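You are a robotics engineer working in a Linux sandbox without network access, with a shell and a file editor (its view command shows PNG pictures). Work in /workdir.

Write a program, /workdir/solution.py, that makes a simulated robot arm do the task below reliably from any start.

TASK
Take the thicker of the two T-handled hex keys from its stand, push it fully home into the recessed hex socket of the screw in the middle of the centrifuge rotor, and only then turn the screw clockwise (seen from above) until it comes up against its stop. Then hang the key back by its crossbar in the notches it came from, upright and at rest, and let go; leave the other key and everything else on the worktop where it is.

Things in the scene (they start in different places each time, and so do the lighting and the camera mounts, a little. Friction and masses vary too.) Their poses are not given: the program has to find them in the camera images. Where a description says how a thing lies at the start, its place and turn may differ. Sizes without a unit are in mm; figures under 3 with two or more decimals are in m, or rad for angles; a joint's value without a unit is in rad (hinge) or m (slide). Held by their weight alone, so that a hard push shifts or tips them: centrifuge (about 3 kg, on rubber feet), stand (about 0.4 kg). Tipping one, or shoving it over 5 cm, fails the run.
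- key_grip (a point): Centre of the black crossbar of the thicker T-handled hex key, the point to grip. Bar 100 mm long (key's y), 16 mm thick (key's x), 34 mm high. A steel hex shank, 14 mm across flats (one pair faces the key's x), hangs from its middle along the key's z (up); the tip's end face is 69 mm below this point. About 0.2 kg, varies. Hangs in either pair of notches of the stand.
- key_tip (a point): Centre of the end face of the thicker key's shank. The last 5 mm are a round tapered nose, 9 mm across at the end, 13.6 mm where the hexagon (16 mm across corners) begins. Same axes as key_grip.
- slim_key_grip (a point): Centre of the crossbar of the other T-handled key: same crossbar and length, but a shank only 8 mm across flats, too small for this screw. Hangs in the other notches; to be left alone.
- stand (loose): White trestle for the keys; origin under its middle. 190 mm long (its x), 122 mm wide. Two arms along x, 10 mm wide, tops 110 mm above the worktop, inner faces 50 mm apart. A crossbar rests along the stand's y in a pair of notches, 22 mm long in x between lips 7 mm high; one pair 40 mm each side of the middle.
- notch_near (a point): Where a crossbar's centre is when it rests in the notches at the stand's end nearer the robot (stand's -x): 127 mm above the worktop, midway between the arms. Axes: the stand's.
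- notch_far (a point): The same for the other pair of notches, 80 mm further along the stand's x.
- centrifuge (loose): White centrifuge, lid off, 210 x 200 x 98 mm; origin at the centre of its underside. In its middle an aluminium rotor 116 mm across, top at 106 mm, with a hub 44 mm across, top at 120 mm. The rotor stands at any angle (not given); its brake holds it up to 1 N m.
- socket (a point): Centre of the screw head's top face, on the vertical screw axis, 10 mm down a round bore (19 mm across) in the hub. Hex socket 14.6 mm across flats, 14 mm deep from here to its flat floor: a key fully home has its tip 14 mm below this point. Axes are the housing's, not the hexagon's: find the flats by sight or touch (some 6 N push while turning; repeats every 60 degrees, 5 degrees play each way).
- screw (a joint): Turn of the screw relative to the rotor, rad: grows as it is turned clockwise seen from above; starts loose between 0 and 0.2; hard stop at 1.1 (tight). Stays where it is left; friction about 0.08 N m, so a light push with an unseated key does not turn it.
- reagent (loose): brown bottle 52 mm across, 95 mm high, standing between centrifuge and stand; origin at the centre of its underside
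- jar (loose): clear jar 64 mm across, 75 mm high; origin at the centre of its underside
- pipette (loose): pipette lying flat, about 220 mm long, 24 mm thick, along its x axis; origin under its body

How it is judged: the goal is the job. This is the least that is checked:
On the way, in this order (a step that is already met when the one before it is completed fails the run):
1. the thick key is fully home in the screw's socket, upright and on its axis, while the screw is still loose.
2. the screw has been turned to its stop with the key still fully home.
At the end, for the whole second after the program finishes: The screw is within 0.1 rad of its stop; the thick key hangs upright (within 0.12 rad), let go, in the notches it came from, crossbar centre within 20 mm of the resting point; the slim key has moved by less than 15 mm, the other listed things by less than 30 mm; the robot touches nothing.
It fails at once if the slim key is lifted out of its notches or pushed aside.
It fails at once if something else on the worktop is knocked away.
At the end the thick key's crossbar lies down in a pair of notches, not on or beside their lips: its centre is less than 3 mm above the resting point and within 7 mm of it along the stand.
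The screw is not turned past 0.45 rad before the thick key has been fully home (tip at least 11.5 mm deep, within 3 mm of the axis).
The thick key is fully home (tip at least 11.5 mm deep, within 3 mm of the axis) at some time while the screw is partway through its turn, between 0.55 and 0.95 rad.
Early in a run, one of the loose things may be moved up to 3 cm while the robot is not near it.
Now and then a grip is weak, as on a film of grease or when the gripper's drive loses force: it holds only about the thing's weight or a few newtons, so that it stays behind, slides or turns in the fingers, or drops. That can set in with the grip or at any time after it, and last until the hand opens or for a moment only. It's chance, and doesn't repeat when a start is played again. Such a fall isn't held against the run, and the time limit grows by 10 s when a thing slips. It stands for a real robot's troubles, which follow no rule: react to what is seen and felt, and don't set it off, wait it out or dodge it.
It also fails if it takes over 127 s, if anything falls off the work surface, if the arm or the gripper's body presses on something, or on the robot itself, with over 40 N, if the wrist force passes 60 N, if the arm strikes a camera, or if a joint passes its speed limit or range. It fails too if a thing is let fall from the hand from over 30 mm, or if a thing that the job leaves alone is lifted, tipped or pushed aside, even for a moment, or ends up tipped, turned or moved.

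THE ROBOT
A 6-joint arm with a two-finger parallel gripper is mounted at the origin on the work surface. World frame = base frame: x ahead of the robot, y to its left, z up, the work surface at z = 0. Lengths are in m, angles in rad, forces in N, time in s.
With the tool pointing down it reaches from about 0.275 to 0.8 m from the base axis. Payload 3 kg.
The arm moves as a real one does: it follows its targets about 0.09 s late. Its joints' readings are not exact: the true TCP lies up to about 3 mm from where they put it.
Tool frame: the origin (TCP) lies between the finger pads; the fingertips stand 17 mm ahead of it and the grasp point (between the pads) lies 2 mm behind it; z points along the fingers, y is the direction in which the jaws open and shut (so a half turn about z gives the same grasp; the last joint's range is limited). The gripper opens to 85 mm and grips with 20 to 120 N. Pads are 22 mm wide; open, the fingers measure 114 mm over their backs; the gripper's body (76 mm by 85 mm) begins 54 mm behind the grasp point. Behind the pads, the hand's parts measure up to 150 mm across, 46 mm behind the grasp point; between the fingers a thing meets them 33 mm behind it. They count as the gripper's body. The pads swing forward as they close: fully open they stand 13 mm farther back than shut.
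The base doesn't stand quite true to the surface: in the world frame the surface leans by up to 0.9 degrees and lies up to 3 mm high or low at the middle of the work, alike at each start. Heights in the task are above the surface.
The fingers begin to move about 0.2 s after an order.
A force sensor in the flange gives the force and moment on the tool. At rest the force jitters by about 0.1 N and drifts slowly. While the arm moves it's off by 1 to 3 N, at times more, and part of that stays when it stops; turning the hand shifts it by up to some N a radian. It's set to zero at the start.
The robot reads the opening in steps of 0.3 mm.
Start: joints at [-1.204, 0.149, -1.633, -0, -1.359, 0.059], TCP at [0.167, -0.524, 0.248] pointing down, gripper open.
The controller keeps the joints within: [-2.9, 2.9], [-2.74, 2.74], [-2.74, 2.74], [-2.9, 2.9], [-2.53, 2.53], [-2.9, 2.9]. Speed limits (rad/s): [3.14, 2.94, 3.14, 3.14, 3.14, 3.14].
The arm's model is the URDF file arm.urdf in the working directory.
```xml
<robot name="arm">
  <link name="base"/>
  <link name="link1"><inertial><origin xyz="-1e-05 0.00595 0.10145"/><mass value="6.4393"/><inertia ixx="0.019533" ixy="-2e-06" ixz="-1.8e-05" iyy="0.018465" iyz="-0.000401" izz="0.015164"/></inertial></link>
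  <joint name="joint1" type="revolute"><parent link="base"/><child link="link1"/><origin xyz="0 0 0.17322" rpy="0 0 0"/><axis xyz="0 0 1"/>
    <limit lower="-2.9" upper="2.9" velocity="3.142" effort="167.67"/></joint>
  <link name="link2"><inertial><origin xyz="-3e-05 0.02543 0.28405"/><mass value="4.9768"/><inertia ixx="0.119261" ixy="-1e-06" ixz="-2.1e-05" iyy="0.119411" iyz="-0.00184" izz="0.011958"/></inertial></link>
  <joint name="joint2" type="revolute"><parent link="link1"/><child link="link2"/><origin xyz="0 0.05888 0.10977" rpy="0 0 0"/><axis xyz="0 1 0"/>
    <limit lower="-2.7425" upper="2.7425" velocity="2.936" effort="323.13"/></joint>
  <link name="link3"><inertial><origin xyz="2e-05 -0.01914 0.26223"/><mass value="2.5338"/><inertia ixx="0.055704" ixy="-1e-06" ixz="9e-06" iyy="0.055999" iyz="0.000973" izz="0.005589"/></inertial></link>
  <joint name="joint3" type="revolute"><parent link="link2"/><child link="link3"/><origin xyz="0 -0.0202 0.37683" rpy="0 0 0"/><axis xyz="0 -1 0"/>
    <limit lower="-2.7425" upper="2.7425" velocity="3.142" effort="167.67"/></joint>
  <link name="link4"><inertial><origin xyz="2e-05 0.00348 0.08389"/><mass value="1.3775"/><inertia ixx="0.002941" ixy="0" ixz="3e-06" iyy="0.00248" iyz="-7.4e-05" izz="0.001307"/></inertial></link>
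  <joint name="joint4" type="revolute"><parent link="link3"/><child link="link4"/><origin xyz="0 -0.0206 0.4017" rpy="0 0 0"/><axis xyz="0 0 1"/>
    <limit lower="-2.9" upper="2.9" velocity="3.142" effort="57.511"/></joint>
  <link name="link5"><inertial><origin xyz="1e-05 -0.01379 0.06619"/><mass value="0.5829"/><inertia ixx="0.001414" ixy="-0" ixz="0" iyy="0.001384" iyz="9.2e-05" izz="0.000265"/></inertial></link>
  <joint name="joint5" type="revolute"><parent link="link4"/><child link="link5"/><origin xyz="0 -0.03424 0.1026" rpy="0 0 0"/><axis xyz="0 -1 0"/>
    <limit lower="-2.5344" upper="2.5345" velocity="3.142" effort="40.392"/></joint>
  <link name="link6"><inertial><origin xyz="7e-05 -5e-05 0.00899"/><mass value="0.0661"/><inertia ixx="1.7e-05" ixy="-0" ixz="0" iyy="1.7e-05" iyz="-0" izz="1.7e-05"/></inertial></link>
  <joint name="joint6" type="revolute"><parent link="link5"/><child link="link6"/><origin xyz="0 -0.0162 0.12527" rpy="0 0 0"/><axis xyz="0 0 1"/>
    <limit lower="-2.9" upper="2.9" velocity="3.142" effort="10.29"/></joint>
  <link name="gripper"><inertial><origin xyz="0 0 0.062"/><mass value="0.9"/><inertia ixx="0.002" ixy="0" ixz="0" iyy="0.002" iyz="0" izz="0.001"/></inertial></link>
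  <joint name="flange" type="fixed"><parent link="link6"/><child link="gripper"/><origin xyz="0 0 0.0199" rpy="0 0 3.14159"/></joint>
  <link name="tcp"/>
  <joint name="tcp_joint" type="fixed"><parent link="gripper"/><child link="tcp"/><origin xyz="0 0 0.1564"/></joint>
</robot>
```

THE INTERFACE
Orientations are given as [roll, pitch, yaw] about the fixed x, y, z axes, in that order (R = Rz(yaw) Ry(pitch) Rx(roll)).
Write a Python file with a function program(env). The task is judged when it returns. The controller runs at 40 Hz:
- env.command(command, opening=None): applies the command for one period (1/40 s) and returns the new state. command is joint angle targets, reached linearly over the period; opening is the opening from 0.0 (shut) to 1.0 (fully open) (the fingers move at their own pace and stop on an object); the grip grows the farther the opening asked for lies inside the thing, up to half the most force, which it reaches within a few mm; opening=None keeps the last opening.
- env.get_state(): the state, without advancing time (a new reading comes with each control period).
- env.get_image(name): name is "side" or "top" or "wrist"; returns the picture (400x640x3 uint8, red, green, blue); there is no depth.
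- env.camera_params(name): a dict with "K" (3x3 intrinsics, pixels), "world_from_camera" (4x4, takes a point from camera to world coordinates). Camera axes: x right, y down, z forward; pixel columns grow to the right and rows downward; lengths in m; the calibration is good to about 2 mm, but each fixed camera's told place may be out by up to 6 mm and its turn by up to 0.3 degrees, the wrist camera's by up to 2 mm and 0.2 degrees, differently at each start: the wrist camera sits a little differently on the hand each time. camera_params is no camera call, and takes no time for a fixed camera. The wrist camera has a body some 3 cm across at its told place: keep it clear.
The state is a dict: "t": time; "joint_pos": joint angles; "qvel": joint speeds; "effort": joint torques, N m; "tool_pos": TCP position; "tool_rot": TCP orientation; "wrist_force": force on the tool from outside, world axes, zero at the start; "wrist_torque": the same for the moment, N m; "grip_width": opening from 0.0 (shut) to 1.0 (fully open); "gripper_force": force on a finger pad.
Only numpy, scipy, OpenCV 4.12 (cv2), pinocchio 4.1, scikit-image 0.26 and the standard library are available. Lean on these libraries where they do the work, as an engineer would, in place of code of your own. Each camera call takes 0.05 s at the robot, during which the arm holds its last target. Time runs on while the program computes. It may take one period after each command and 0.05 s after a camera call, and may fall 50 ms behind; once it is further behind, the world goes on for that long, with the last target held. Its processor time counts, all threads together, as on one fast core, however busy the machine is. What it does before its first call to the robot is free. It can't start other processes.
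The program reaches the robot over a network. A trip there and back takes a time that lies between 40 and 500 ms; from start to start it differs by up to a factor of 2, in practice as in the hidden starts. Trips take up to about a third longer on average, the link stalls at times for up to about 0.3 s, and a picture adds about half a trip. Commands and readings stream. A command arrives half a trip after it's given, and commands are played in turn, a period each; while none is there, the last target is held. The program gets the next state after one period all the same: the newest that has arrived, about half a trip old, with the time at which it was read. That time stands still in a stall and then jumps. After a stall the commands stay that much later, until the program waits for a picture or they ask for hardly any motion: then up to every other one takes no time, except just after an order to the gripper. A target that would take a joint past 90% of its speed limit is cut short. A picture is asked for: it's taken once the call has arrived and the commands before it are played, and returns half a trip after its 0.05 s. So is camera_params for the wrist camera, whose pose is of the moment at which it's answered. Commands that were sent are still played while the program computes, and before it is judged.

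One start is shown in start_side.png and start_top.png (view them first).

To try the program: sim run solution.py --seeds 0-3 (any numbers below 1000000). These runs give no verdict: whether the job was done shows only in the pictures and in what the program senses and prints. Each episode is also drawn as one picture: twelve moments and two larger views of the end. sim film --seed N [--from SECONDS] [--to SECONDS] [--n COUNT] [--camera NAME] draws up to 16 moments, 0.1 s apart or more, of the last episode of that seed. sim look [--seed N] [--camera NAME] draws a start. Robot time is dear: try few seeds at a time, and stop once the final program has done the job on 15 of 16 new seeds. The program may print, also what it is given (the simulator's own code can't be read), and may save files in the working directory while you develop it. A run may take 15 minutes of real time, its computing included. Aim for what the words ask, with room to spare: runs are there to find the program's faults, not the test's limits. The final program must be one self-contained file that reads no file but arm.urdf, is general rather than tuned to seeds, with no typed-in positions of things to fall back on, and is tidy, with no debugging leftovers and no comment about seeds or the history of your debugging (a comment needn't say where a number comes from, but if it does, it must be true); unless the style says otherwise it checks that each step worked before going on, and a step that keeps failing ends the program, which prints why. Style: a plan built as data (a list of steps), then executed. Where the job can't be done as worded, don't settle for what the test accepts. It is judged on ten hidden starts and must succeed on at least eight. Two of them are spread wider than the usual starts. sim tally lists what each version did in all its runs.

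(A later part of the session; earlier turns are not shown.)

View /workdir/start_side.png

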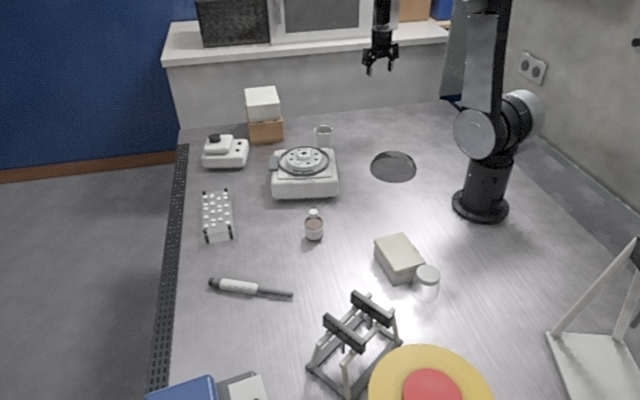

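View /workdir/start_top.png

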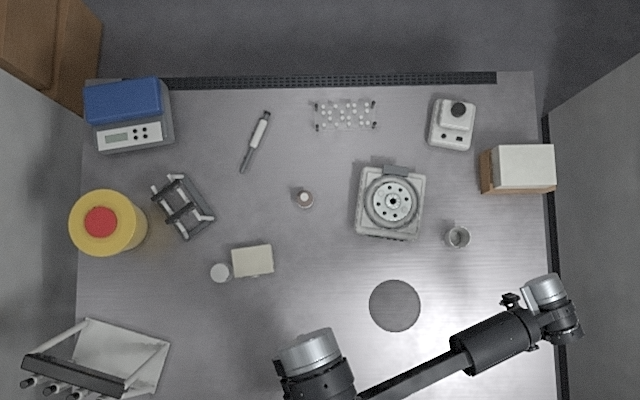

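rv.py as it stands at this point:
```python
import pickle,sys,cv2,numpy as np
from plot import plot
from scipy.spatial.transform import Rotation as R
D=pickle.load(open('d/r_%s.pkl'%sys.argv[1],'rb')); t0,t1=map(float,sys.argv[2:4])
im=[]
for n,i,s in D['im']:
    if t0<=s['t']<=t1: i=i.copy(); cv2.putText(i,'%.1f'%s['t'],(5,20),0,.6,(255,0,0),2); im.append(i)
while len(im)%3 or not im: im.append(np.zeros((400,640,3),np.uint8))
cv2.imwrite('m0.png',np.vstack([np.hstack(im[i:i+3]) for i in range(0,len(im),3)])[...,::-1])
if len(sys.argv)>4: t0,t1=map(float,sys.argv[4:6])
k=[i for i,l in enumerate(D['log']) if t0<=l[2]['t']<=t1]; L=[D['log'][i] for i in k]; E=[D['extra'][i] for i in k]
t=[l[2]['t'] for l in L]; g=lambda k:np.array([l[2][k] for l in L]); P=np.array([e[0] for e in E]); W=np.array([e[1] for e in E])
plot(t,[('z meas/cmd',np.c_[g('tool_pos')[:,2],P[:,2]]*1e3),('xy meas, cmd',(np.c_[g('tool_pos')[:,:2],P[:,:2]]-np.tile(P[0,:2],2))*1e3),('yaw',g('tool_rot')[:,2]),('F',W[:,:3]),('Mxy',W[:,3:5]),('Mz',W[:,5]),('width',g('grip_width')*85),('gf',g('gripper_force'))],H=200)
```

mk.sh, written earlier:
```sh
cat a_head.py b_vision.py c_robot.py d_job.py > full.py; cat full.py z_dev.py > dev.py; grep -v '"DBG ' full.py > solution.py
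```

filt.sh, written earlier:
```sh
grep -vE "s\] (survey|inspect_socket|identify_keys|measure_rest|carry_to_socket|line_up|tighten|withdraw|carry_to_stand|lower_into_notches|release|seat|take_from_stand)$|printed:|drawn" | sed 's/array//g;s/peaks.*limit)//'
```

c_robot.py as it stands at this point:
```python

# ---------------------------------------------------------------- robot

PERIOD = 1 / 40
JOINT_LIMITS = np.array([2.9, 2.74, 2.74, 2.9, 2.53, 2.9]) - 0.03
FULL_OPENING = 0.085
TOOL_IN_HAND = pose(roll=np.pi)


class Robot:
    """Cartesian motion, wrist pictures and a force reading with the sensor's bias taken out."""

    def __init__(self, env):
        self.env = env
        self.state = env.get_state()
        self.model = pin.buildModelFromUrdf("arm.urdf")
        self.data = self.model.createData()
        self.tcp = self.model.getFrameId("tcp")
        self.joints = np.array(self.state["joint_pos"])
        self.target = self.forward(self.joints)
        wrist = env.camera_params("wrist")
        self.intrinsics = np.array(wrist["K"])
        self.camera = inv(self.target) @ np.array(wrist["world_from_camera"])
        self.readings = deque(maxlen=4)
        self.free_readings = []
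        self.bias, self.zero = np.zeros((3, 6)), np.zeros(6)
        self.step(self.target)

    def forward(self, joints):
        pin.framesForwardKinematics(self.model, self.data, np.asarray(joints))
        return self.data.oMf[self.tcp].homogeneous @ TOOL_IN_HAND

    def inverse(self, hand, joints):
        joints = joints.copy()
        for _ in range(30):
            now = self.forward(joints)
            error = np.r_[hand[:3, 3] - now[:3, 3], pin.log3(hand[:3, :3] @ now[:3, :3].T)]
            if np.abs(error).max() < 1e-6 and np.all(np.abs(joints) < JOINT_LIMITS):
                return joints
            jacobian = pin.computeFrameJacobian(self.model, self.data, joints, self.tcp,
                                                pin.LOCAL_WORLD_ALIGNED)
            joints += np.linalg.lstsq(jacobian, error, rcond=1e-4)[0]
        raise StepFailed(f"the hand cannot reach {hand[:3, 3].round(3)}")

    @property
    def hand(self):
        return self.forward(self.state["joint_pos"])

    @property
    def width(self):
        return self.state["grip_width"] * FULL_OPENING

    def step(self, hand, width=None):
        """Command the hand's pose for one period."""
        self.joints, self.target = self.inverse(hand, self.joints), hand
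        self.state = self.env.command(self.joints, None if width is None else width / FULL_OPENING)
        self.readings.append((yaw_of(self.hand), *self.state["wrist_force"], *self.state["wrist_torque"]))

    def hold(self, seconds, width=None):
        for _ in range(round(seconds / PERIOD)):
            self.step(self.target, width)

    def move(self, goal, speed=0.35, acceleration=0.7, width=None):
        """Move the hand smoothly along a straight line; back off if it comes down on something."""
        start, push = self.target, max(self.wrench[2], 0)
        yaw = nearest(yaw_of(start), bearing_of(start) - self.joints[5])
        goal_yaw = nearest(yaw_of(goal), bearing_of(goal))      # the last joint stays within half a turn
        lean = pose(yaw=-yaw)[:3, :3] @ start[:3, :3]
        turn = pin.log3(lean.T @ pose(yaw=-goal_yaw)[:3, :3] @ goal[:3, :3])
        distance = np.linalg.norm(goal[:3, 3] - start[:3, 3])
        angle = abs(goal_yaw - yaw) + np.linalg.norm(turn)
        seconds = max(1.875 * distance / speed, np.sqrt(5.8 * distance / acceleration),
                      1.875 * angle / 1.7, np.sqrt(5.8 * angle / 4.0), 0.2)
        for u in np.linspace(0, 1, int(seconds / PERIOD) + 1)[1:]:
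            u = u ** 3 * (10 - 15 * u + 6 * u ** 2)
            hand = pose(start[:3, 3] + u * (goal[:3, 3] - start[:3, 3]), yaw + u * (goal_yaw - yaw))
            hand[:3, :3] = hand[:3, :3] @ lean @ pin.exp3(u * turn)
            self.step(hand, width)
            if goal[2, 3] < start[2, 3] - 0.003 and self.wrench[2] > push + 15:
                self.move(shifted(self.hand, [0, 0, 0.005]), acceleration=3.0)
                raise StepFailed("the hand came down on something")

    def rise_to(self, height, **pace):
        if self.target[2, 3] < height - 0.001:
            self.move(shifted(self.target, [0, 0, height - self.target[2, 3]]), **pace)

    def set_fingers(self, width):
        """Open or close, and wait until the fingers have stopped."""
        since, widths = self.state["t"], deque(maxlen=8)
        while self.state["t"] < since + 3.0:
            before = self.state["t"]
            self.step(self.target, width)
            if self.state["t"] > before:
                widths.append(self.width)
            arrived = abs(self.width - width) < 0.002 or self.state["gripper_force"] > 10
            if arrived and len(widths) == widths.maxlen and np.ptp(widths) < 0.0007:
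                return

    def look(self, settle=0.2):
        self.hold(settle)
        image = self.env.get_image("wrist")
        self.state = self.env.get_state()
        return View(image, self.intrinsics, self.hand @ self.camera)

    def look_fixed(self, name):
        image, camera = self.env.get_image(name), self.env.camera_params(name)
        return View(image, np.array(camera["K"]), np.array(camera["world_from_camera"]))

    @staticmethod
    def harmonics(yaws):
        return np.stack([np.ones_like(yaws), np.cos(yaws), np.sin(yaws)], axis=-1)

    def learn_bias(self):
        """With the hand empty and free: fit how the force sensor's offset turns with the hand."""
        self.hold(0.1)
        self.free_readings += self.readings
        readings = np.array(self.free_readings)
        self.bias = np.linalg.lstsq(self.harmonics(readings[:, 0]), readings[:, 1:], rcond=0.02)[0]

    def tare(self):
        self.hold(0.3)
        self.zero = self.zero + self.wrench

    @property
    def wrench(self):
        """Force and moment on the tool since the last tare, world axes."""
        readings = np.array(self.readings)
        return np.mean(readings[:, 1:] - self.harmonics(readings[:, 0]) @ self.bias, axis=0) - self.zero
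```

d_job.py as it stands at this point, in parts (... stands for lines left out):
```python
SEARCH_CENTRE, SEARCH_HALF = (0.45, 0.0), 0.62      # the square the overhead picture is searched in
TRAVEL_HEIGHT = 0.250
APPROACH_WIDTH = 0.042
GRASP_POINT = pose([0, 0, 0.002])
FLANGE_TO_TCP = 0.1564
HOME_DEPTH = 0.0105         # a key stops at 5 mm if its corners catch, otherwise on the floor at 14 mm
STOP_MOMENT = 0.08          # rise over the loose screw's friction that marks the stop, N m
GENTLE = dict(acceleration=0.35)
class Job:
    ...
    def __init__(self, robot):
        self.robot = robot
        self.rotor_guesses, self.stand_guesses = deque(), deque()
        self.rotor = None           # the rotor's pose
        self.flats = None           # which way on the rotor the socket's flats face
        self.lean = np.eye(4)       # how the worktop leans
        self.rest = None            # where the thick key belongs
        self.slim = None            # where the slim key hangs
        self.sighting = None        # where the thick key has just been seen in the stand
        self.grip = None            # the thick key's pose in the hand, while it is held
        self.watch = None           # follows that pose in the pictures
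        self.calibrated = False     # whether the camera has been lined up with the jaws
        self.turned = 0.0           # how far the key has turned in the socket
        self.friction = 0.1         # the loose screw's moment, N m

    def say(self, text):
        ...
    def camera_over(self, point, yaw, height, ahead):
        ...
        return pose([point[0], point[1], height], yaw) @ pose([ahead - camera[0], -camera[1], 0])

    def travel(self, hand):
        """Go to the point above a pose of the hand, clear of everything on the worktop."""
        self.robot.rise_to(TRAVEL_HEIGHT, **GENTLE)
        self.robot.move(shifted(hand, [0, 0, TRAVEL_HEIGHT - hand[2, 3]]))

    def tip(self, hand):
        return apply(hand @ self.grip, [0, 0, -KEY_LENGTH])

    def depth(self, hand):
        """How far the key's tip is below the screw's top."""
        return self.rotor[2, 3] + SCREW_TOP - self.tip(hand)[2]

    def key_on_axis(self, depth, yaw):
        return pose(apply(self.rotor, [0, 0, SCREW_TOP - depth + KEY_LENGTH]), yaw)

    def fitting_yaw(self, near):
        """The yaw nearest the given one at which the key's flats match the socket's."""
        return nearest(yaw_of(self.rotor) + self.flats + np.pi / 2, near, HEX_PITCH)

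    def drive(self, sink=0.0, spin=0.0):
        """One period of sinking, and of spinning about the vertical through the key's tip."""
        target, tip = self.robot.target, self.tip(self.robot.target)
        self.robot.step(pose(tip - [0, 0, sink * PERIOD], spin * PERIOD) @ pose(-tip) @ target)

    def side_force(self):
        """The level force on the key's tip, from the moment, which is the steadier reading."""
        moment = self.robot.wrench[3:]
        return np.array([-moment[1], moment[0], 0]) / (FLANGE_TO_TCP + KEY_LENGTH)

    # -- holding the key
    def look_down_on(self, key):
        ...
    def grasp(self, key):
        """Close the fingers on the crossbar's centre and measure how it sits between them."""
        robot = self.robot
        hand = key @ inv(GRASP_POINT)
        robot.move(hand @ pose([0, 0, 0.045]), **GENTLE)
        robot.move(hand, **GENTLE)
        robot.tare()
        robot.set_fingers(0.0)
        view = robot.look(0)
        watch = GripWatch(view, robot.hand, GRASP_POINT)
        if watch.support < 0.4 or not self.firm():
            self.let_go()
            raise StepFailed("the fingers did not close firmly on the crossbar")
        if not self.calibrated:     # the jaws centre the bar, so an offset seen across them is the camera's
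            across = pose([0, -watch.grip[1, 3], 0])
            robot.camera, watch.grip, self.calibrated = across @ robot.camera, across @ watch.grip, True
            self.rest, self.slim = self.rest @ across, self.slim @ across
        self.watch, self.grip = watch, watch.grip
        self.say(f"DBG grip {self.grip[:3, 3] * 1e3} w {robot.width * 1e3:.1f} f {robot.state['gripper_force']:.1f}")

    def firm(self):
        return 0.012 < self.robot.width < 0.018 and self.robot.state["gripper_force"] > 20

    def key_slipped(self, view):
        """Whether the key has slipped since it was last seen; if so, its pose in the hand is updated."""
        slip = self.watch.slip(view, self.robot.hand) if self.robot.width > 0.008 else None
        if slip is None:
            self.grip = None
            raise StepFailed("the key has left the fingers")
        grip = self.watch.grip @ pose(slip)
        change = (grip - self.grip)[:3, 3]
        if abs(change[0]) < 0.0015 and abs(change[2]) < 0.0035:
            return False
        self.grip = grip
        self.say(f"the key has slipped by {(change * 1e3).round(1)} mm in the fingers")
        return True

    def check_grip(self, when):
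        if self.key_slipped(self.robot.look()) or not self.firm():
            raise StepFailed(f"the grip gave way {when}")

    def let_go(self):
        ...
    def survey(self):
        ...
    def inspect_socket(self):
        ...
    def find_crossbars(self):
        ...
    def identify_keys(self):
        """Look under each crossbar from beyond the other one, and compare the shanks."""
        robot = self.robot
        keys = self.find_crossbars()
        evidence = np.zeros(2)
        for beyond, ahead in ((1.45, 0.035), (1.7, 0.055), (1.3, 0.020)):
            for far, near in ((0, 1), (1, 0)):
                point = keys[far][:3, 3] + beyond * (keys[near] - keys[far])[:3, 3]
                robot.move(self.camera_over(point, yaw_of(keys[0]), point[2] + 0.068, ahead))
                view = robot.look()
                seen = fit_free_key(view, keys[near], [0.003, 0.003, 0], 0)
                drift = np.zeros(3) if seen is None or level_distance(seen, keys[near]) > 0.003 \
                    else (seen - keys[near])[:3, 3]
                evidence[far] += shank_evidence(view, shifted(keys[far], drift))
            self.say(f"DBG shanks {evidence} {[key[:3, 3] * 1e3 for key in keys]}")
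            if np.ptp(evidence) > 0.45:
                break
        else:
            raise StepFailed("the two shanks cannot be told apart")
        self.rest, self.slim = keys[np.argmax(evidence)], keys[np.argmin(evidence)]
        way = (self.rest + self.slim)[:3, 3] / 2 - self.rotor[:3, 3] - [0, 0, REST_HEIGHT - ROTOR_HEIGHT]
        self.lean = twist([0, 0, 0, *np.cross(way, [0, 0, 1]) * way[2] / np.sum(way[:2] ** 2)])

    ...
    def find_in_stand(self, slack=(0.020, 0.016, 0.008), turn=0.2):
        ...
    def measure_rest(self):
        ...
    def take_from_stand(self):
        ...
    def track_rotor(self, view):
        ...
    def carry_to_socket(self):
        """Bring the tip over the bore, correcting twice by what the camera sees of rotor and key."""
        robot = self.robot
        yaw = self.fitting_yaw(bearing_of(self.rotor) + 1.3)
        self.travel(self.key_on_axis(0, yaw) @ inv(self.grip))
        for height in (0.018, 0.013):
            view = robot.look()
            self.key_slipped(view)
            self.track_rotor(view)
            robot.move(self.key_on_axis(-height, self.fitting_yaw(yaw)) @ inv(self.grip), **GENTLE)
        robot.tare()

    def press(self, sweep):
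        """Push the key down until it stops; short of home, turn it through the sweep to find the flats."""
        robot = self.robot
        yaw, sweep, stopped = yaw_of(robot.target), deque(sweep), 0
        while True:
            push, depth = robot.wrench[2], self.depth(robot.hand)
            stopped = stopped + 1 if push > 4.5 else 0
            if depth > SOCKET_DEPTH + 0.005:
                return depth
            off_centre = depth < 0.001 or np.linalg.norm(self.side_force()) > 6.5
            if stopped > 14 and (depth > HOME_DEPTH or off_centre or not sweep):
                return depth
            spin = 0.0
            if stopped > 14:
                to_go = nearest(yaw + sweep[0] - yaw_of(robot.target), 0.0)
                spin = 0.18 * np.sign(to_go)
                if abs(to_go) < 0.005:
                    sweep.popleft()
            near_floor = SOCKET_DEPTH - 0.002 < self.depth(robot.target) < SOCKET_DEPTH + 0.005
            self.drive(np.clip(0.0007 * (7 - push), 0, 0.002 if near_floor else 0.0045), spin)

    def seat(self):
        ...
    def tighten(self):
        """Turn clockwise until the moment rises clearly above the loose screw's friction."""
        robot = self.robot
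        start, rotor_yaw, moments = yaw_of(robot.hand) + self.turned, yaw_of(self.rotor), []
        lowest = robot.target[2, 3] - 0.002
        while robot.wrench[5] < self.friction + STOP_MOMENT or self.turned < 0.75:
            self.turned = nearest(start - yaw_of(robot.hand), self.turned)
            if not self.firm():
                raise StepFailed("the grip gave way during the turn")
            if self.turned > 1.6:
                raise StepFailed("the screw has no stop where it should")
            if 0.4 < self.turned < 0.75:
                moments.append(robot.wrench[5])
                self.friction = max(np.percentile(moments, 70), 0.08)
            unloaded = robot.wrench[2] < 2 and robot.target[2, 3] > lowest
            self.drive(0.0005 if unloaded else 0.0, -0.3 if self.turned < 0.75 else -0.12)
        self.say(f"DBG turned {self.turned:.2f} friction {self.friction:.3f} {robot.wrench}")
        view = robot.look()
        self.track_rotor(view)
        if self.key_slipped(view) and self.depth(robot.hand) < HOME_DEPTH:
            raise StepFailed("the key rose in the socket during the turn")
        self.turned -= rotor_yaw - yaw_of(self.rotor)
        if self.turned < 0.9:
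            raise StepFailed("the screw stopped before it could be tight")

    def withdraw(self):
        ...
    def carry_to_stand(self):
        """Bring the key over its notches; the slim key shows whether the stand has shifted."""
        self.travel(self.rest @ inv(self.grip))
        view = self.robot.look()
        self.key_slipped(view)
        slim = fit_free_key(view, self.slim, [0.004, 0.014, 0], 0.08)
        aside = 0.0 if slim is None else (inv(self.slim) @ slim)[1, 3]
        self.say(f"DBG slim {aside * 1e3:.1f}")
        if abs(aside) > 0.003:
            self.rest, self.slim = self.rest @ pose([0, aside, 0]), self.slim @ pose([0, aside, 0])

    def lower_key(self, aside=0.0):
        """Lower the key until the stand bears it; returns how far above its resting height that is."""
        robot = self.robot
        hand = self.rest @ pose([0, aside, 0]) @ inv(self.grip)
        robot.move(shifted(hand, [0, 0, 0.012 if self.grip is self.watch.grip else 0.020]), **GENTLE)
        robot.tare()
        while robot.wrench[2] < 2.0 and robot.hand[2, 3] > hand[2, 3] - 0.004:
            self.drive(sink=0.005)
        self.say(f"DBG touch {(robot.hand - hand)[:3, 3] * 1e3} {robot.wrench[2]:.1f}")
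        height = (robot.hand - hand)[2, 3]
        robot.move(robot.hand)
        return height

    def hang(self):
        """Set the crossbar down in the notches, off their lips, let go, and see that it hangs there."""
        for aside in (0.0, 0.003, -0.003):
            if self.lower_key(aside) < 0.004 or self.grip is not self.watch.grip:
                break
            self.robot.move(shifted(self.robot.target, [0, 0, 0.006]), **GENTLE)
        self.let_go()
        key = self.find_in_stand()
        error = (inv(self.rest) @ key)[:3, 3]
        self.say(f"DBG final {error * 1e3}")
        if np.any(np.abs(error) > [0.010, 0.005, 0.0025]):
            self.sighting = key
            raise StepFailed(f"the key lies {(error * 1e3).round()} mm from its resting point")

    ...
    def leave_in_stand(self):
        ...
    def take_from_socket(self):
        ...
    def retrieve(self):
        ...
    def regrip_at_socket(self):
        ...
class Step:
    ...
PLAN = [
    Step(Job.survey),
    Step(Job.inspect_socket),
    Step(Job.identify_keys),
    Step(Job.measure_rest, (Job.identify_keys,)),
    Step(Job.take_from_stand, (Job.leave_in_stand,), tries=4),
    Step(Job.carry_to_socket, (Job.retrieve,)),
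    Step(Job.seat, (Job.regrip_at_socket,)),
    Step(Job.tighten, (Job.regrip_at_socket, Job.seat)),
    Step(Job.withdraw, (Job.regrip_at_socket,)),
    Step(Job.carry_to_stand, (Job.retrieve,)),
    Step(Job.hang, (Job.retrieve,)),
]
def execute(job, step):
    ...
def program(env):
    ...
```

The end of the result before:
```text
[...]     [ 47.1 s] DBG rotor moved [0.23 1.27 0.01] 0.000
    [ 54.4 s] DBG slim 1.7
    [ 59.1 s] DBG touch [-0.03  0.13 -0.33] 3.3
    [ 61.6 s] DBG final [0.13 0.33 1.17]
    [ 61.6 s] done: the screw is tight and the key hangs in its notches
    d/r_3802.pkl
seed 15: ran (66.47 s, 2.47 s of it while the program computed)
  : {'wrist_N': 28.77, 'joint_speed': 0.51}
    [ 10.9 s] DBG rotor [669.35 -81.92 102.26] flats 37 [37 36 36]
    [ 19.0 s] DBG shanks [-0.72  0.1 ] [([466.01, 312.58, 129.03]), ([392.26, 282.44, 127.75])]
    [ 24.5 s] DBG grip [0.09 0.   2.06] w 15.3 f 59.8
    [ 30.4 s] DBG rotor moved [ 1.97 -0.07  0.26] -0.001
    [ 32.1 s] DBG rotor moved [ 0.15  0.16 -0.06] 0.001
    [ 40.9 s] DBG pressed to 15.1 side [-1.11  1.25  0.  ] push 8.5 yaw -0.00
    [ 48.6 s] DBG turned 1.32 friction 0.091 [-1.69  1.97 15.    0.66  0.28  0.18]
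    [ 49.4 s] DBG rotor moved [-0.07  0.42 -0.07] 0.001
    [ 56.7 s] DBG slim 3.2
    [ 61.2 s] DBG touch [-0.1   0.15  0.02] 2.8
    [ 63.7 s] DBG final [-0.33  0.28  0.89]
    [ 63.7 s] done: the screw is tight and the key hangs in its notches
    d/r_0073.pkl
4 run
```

```bash
cd /workdir; python rv.py 3802 13 100 37 61; cp m.png m1.png; python rv.py 2231 13 100 36 52
```

View /workdir/m1.png

View /workdir/m.png

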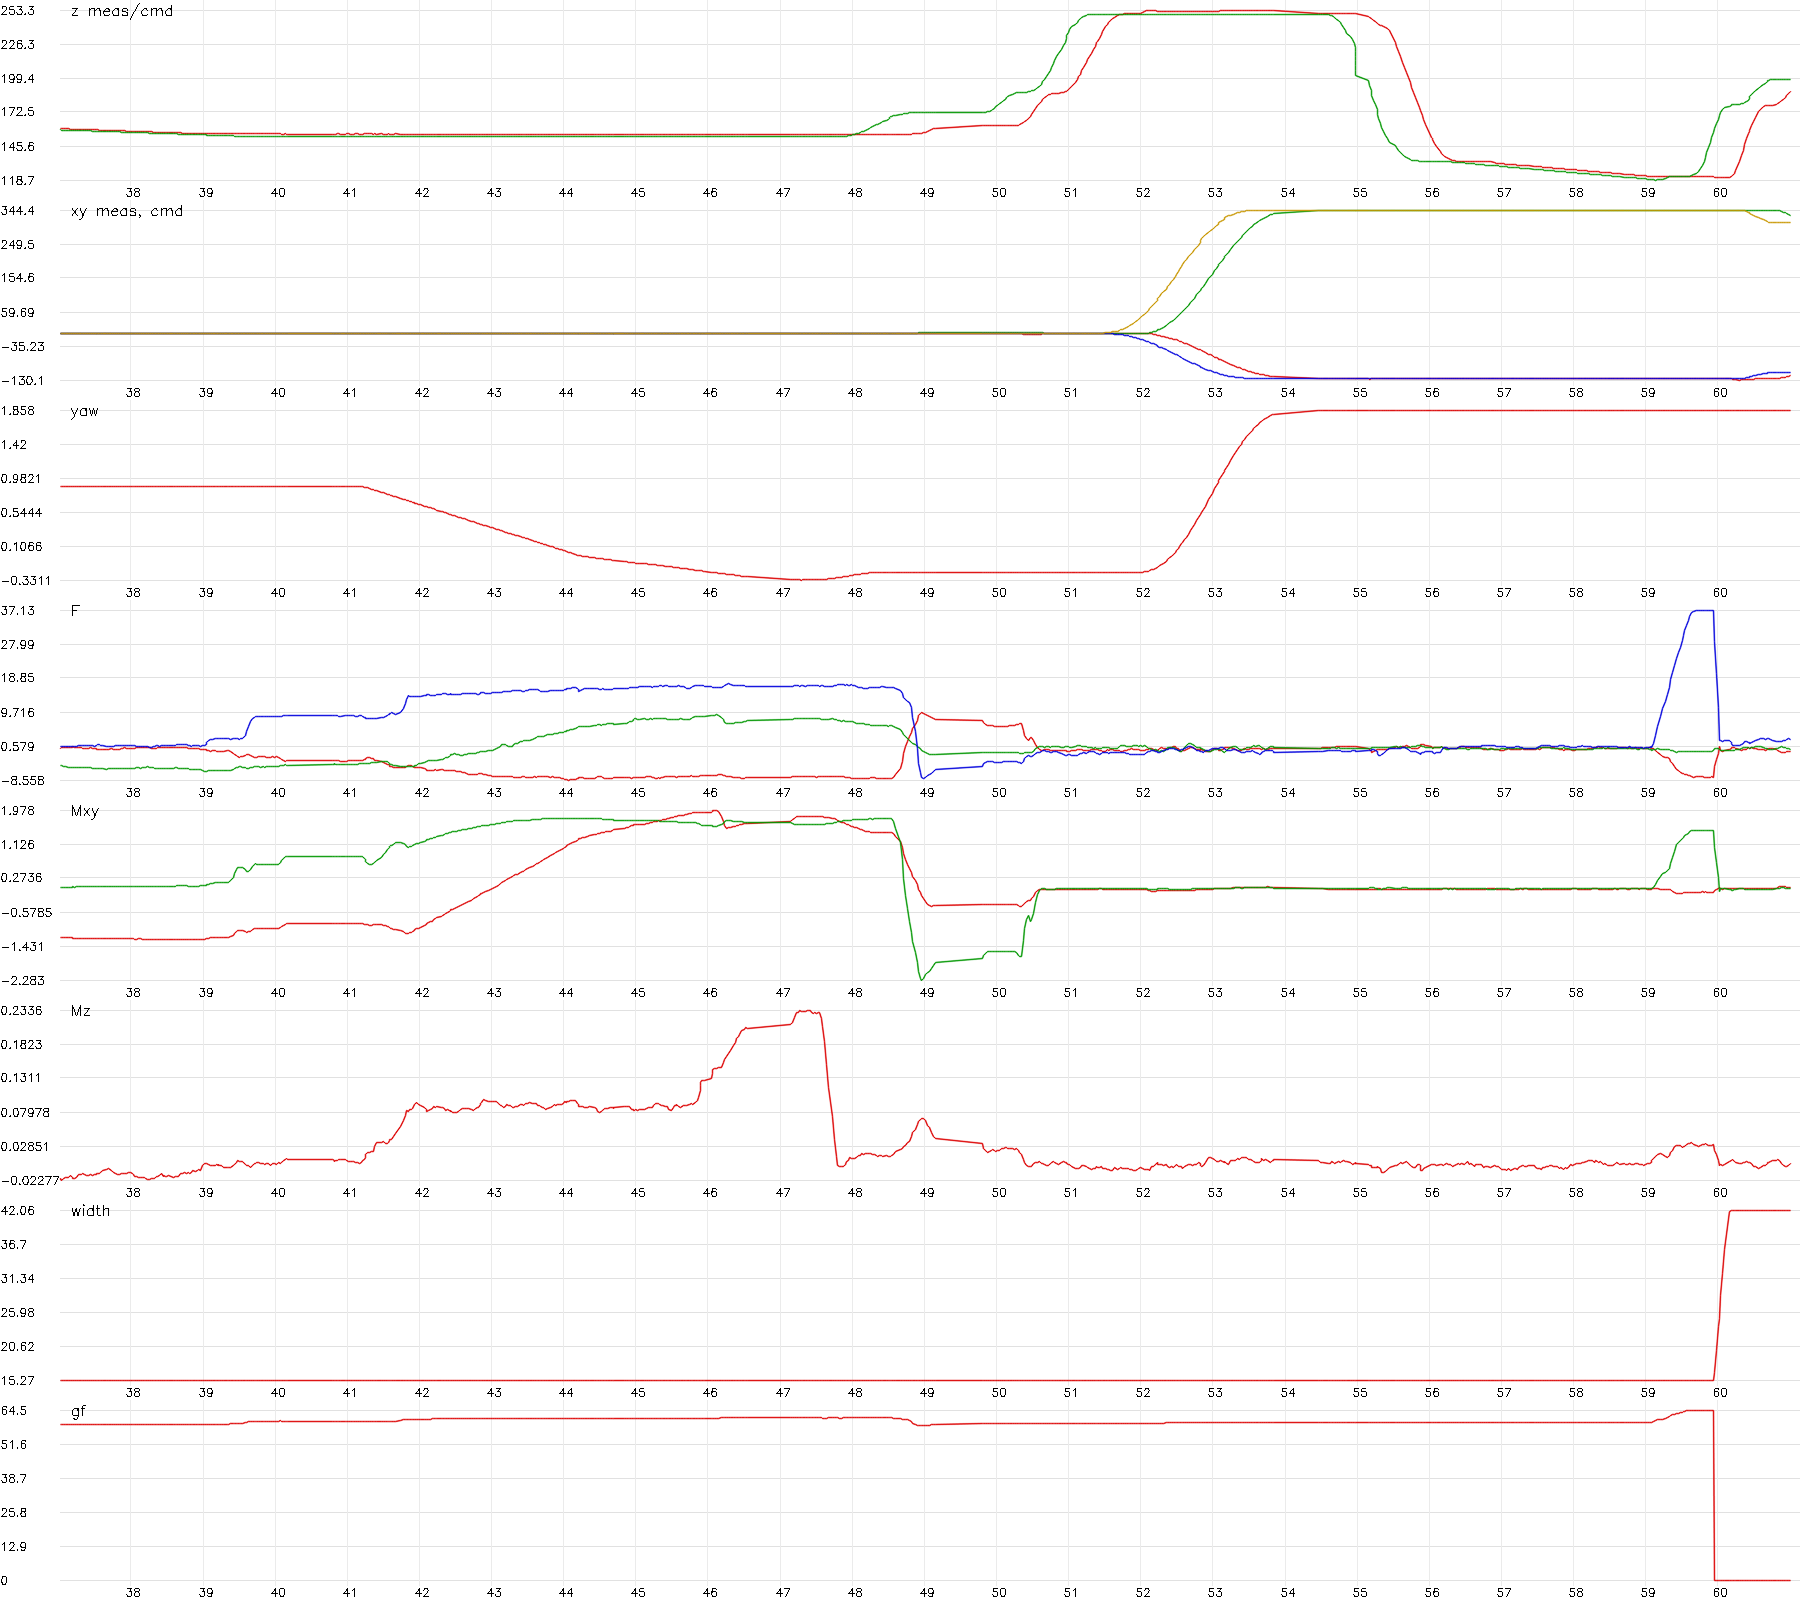

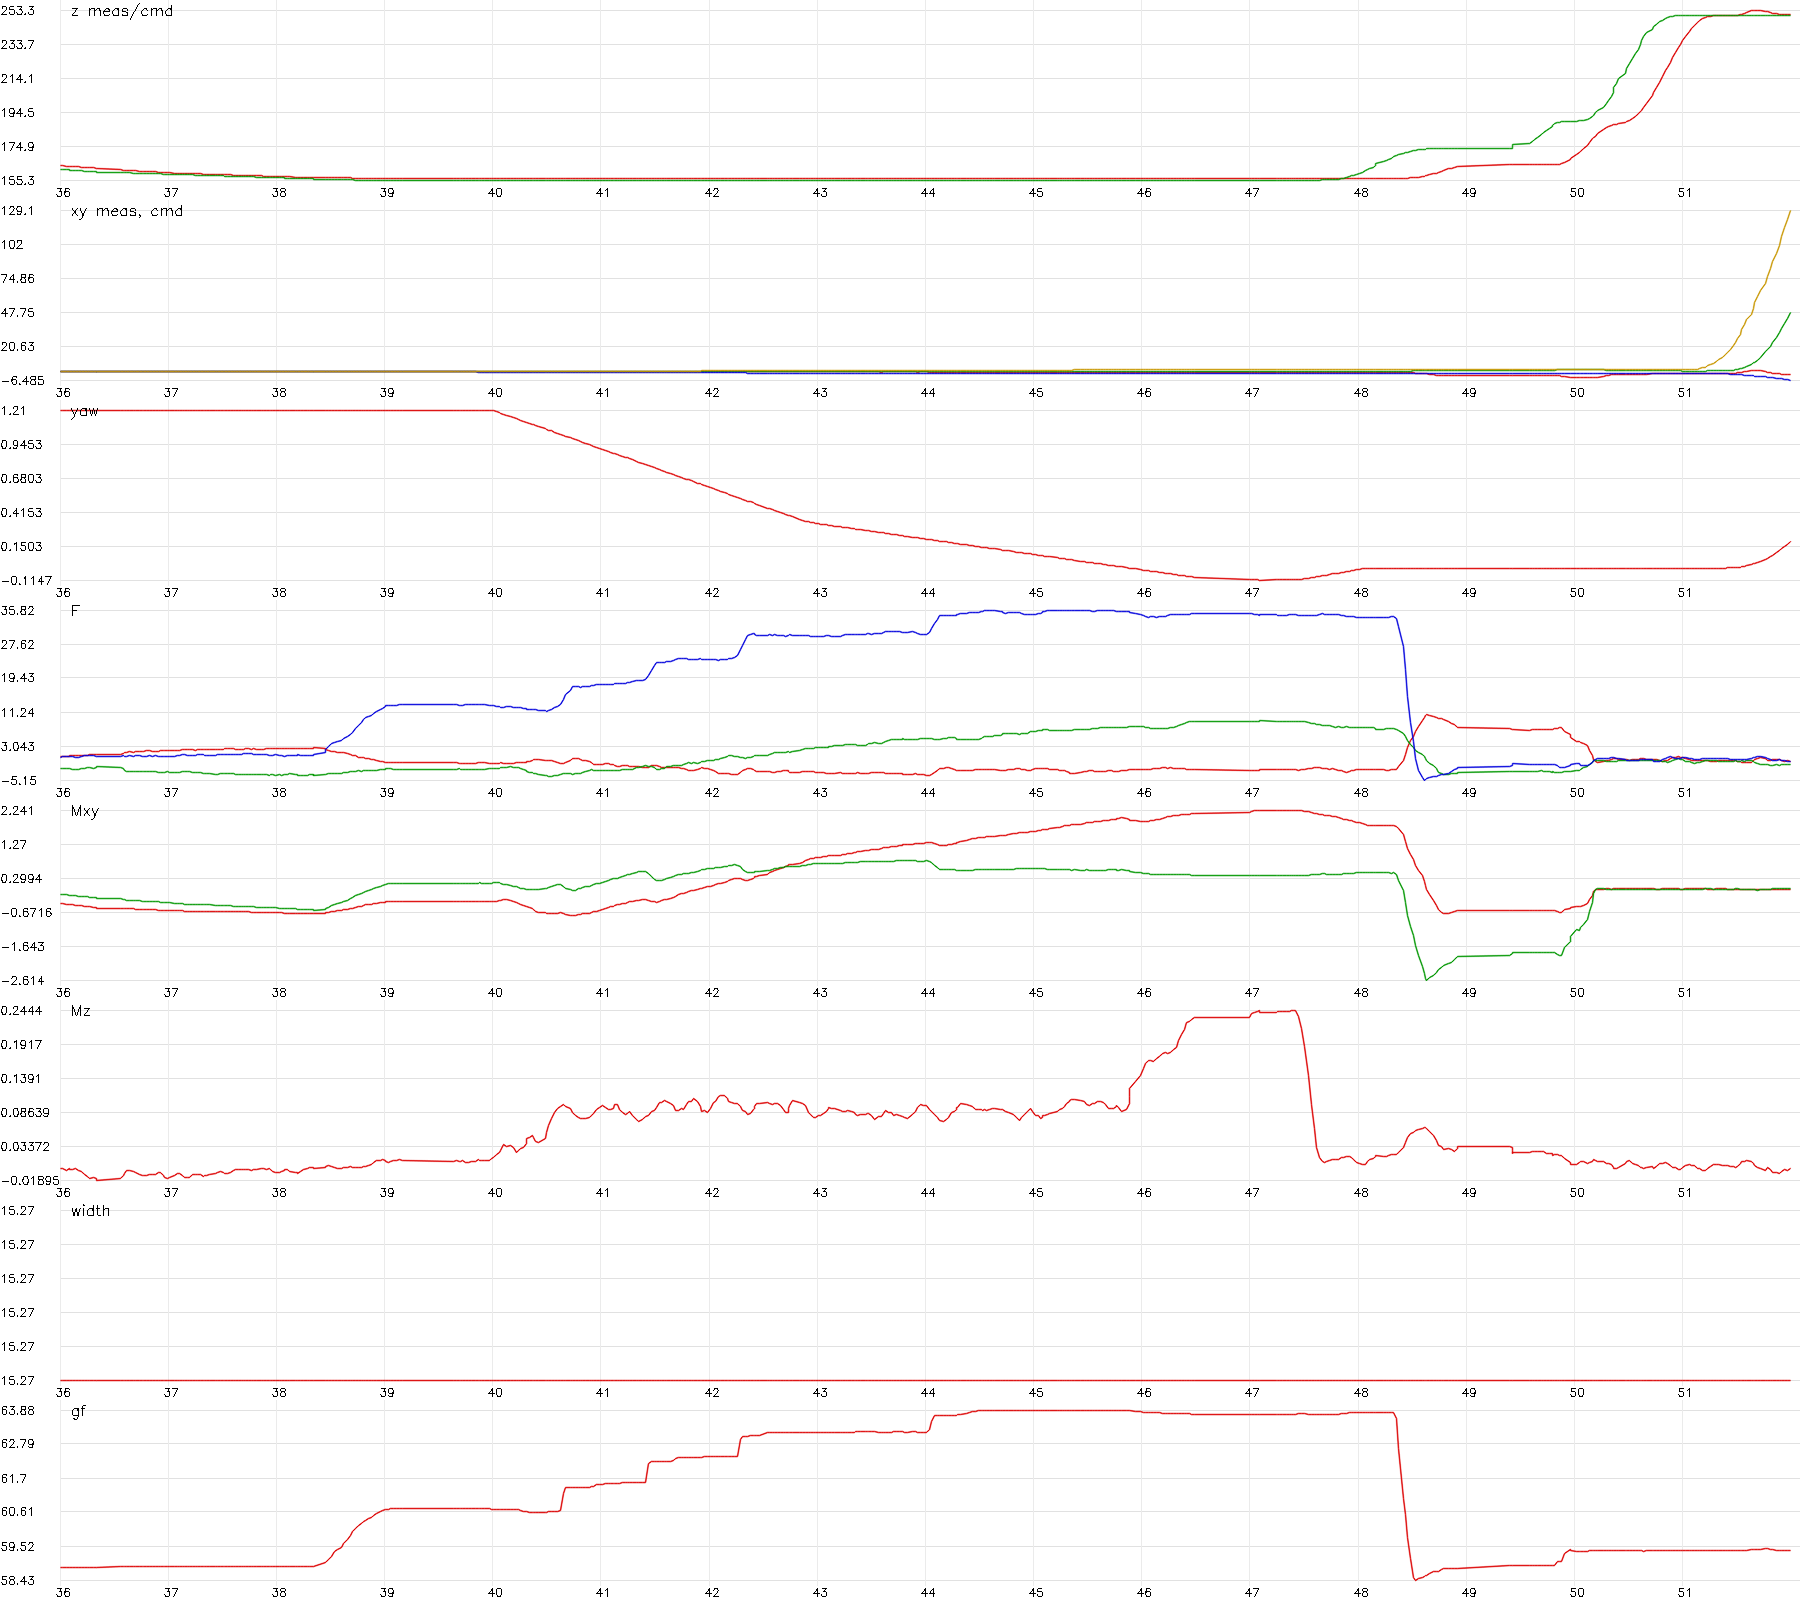

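```bash
cd /workdir; python - <<'E'
s=open('c_robot.py').read()
s=s.replace('''arrived = abs(self.width - width) < 0.002 or self.state["gripper_force"] > 10''','''arrived = abs(self.width - width) < 0.002 or (width < self.width and self.state["gripper_force"] > 10)''')
s=s.replace('''    def rise_to''','''    def drive(self, sink=0.0, spin=0.0):
        """One period of sinking, and of spinning about the last joint, at the given speeds."""
        self.step(shifted(self.target @ pose(yaw=spin * PERIOD), [0, 0, -sink * PERIOD]))

    def rise_to''')
open('c_robot.py','w').write(s)
s=open('d_job.py').read()
a=s.index("    def drive("); b=s.index("    def side_force"); s=s[:a]+s[b:]
s=s.replace("self.drive(","robot.drive(")
s=s.replace('''    def tip(self, hand):
        return apply(hand @ self.grip, [0, 0, -KEY_LENGTH])

''','').replace("self.tip(hand)[2]","apply(hand @ self.grip, [0, 0, -KEY_LENGTH])[2]")
s=s.replace('''        self.calibrated = False ''','''        self.slid = False           # whether the key has slid since it was gripped
        self.calibrated = False ''')
s=s.replace("self.watch, self.grip = watch, watch.grip","self.watch, self.grip, self.slid = watch, watch.grip, False")
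s=s.replace("        self.grip = grip\n","        self.grip, self.slid = grip, True\n")
s=s.replace('''        if self.key_slipped(self.robot.look()) or not self.firm():''','''        self.follow_key(self.robot.look())
        if self.slid or not self.firm():''')
s=s.replace('''    def key_slipped(self, view):
        """Whether the key has slipped since it was last seen; if so, its pose in the hand is updated."""''','''    def follow_key(self, view):
        """Update the key's pose in the hand if the picture shows that it has slid."""''')
s=s.replace('''        if abs(change[0]) < 0.0015 and abs(change[2]) < 0.0035:
            return False
        self.grip, self.slid = grip, True
        self.say(f"the key has slipped by {(change * 1e3).round(1)} mm in the fingers")
        return True
''','''        if abs(change[0]) > 0.0015 or abs(change[2]) > 0.0035:
            self.grip, self.slid = grip, True
            self.say(f"the key has slid by {(change * 1e3).round(1)} mm in the fingers")
''')
s=s.replace('''        if self.key_slipped(view) and self.depth(robot.hand) < HOME_DEPTH:
            raise StepFailed("the key rose in the socket during the turn")
        self.turned -= rotor_yaw - yaw_of(self.rotor)
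''','''        self.turned -= rotor_yaw - yaw_of(self.rotor)
        self.follow_key(view)
        if self.slid:
            raise StepFailed("the key slid during the turn")
''').replace("self.key_slipped(view)","self.follow_key(view)")
s=s.replace("0.012 if self.grip is self.watch.grip else 0.020","0.018 if self.slid else 0.011").replace("self.grip is not self.watch.grip","self.slid")
s=s.replace("            robot.drive(sink=0.005)","            robot.drive(sink=0.0035 if robot.target[2, 3] > hand[2, 3] + 0.001 else 0.0017)")
s=s.replace("abs(aside) > 0.003","abs(aside) > 0.005")
s=s.replace("((1.45, 0.035), (1.7, 0.055), (1.3, 0.020))","((1.5, 0.035), (1.7, 0.055), (1.3, 0.020))").replace("point[2] + 0.068","point[2] + 0.085")
open('d_job.py','w').write(s)
E
cat > z_fault.py <<'E'

_cmd=Rec.command; _say=Job.say; F=dict(t=None,done=False,o=1.0,w=15.75,act=False)
def say(self,text):
    _say(self,text)
    if text==TRIG and F['t'] is None: F['t']=self.robot.state['t']+DELAY
Job.say=say
def command(s,q,o=None):
    if o is not None: F['o']=o
    t=s.log[-1][2]['t'] if s.log else 0
    on=F['t'] is not None and t>F['t'] and not F['done'] and F['o']<.1
    if F['act'] and (F['o']>.1 or t>F['t']+DUR): F['done']=True; on=False; print('   fault off',t,'pad force',np.round(F['f'][::20],1))
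    if on and not F['act']: print('   fault on',t); F['f']=[]
    F['act']=on
    st=dict(_cmd(s,q,W/85 if on else F['o']))
    if on: F['f'].append(st['gripper_force'])
    if FAKE and F['o']<.1 and .012<st['grip_width']*.085<.019: st['gripper_force']=60.
    return st
Rec.command=command
_get=Rec.get_state
def gs(s):
    st=dict(_get(s))
    if FAKE and F['o']<.1 and .012<st['grip_width']*.085<.019: st['gripper_force']=60.
    return st
Rec.get_state=gs
E
cat > fault.sh <<'E'
# name trig delay dur width fake seed
(cat dev.py; echo "TRIG,DELAY,DUR,W,FAKE='$2',$3,$4,$5,$6"; cat z_fault.py) > f_$1.py; sim run f_$1.py --seeds $7 | sh filt.sh > f_$1.txt
E
sh mk.sh
sh fault.sh a take_from_stand 3.3 99 15.9 True 13; sh fault.sh b tighten 1.5 99 15.8 False 6; cat f_a.txt f_b.txt
```

```text
seed 13: stopped at 78.83 s: the force at the wrist passed 60 N (78.83 s, 4.58 s of it while the program computed)
  : {'wrist_N': 60.27, 'joint_speed': 0.53}
    [ 10.3 s] DBG rotor [ 587.9  -137.07  101.94] flats 43 [45 43 43]
    [ 18.0 s] DBG shanks [-0.74  0.6 ] [([527.8 , 246.25, 128.38]), ([478.59, 305.94, 128.35])]
    [ 23.1 s] DBG grip [-0.02  0.    1.84] w 15.3 f 60.0
       fault on 23.0667
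    [ 28.9 s] DBG rotor moved [-0.64  0.48  0.04] 0.002
    [ 30.5 s] DBG rotor moved [-0.27 -0.    0.12] 0.000
    [ 38.7 s] DBG pressed to 15.3 side [ 0.35 -0.45  0.  ] push 5.0 yaw -0.00
    [ 45.1 s] DBG turned 1.16 friction 0.086 [0.23 1.04 5.2  0.18 0.02 0.17]
    [ 45.7 s] DBG rotor moved [ 0.04  0.28 -0.63] -0.000
    [ 52.6 s] the key has slid by [  0.   0. -17.] mm in the fingers
    [ 52.6 s] DBG slim 0.0
    [ 62.4 s] DBG touch [ 0.12 -0.25 -4.01] 0.4
       fault off 62.55 pad force [60.5  3.7  1.3  1.3  1.3  1.3  1.3  1.3  1.2  1.2  1.2  1.2  1.2  1.2
      1.2  1.2  1.2  1.2  1.2  1.2  1.2  1.2  1.3  3.   3.2  3.4  3.4  1.9
      1.7  2.7  1.8  3.3  3.5  3.6  3.7  3.9  3.9  4.   3.2  3.7  5.4  6.5
      1.7  8.2  0.7  0.6  0.5  0.   0.   0.   0.   0.   0.   0.   0.   0.
      0.   0.   0.   0.   0.   0.   0.   0.   0.   0.   0.   0.   0.   0.
      0.   0. ]
    [ 65.4 s] failed: the key is not in the stand
    [ 65.4 s] retrieve
    [ 71.7 s] DBG rotor moved [ 0.58 -0.15  0.36] -0.001
    [ 71.7 s] DBG key in socket up [ 0.08 -0.03  1.  ] yaw 0.23 [ 592.73 -138.6   160.59]
    [ 76.6 s] DBG grip [-0.13 -0.01  1.47] w 15.3 f 60.0
    [ 77.3 s] failed: the hand came down on something
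    [ 77.3 s] retrieve
    Traceback (most recent call last):
      File "/workdir/f_a.py", line 1037, in program
        try: _program(r)
             ~~~~~~~~^^^
      File "/workdir/f_a.py", line 1012, in program
        failure = execute(job, step)
      File "/workdir/f_a.py", line 1001, in execute
        action(job)
        ~~~~~~^^^^^
      File "/workdir/f_a.py", line 900, in hang
        if self.lower_key(aside) < 0.004 or self.slid:
           ~~~~~~~~~~~~~~^^^^^^^
      File "/workdir/f_a.py", line 888, in lower_key
        robot.move(shifted(hand, [0, 0, 0.018 if self.slid else 0.011]), **GENTLE)
        ~~~~~~~~~~^^^^^^^^^^^^^^^^^^^^^^^^^^^^^^^^^^^^^^^^^^^^^^^^^^^^^^^^^^^^^^^^
      File "/workdir/f_a.py", line 508, in move
        self.move(shifted(self.hand, [0, 0, 0.005]), acceleration=3.0)
        ~~~~~~~~~^^^^^^^^^^^^^^^^^^^^^^^^^^^^^^^^^^^^^^^^^^^^^^^^^^^^^
      File "/workdir/f_a.py", line 506, in move
        self.step(hand, width)
        ~~~~~~~~~^^^^^^^^^^^^^
      File "/workdir/f_a.py", line 1032, in _st
        _step(self,hand,width); EXTRA.append((self.target[:3,3].copy(),self.wrench))
        ~~~~~^^^^^^^^^^^^^^^^^
      File "/workdir/f_a.py", line 484, in step
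        self.state = self.env.command(self.joints, None if width is None else width / FULL_OPENING)
                     ~~~~~~~~~~~~~~~~^^^^^^^^^^^^^^^^^^^^^^^^^^^^^^^^^^^^^^^^^^^^^^^^^^^^^^^^^^^^^^
      File "/workdir/f_a.py", line 1055, in command
        st=dict(_cmd(s,q,W/85 if on else F['o']))
                ~~~~^^^^^^^^^^^^^^^^^^^^^^^^^^^^
      File "/workdir/f_a.py", line 1024, in command
        st=s.e.command(q,o); s.log.append((np.(q),o,st)); return st
    Over: ended
    
    d/r_6943.pkl
1 run
seed 6: ran (72.97 s, 3.8 s of it while the program computed)
  : {'wrist_N': 14.31, 'joint_speed': 0.53}
    [ 10.3 s] DBG rotor [629.64 -52.75 103.25] flats 15 [16 14 16]
    [ 17.8 s] DBG shanks [-0.66 -0.11] [([535.65, 306.85, 127.59]), ([463.71, 342.47, 127.41])]
    [ 22.9 s] DBG grip [0.15 0.   1.9 ] w 15.3 f 60.4
    [ 28.3 s] DBG rotor moved [-0.68  0.34  0.15] 0.001
    [ 29.9 s] DBG rotor moved [-0.1   0.04 -0.07] 0.001
    [ 38.9 s] DBG pressed to 15.4 side [-0.85 -4.85  0.  ] push 9.6 yaw 0.00
       fault on 41.0417
    [ 41.6 s] failed: the grip gave way during the turn
    [ 41.6 s] regrip_at_socket
       fault off 41.6167 pad force [60.7 60.7]
    [ 44.7 s] DBG rotor moved [0.14 0.72 0.01] -0.000
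    [ 44.7 s] DBG key in socket up [ 0.   -0.01  1.  ] yaw 0.19 [629.15 -52.24 161.52]
    [ 49.5 s] DBG grip [-0.18  0.32  1.72] w 15.3 f 59.9
    [ 50.1 s] DBG pressed to 14.6 side [ 1.36 -7.23  0.  ] push 8.8 yaw -0.44
    [ 54.8 s] DBG turned 1.07 friction 0.089 [ 2.11 -8.76  8.95 -1.84 -0.54  0.17]
    [ 55.4 s] DBG rotor moved [ 0.35 -0.06  0.05] 0.001
    [ 61.9 s] DBG slim 0.4
    [ 67.2 s] DBG touch [ 0.23 -0.07  0.61] 2.2
    [ 70.2 s] DBG final [-0.48 -0.14  0.11]
    [ 70.2 s] done: the screw is tight and the key hangs in its notches
    d/r_9763.pkl
1 run
```

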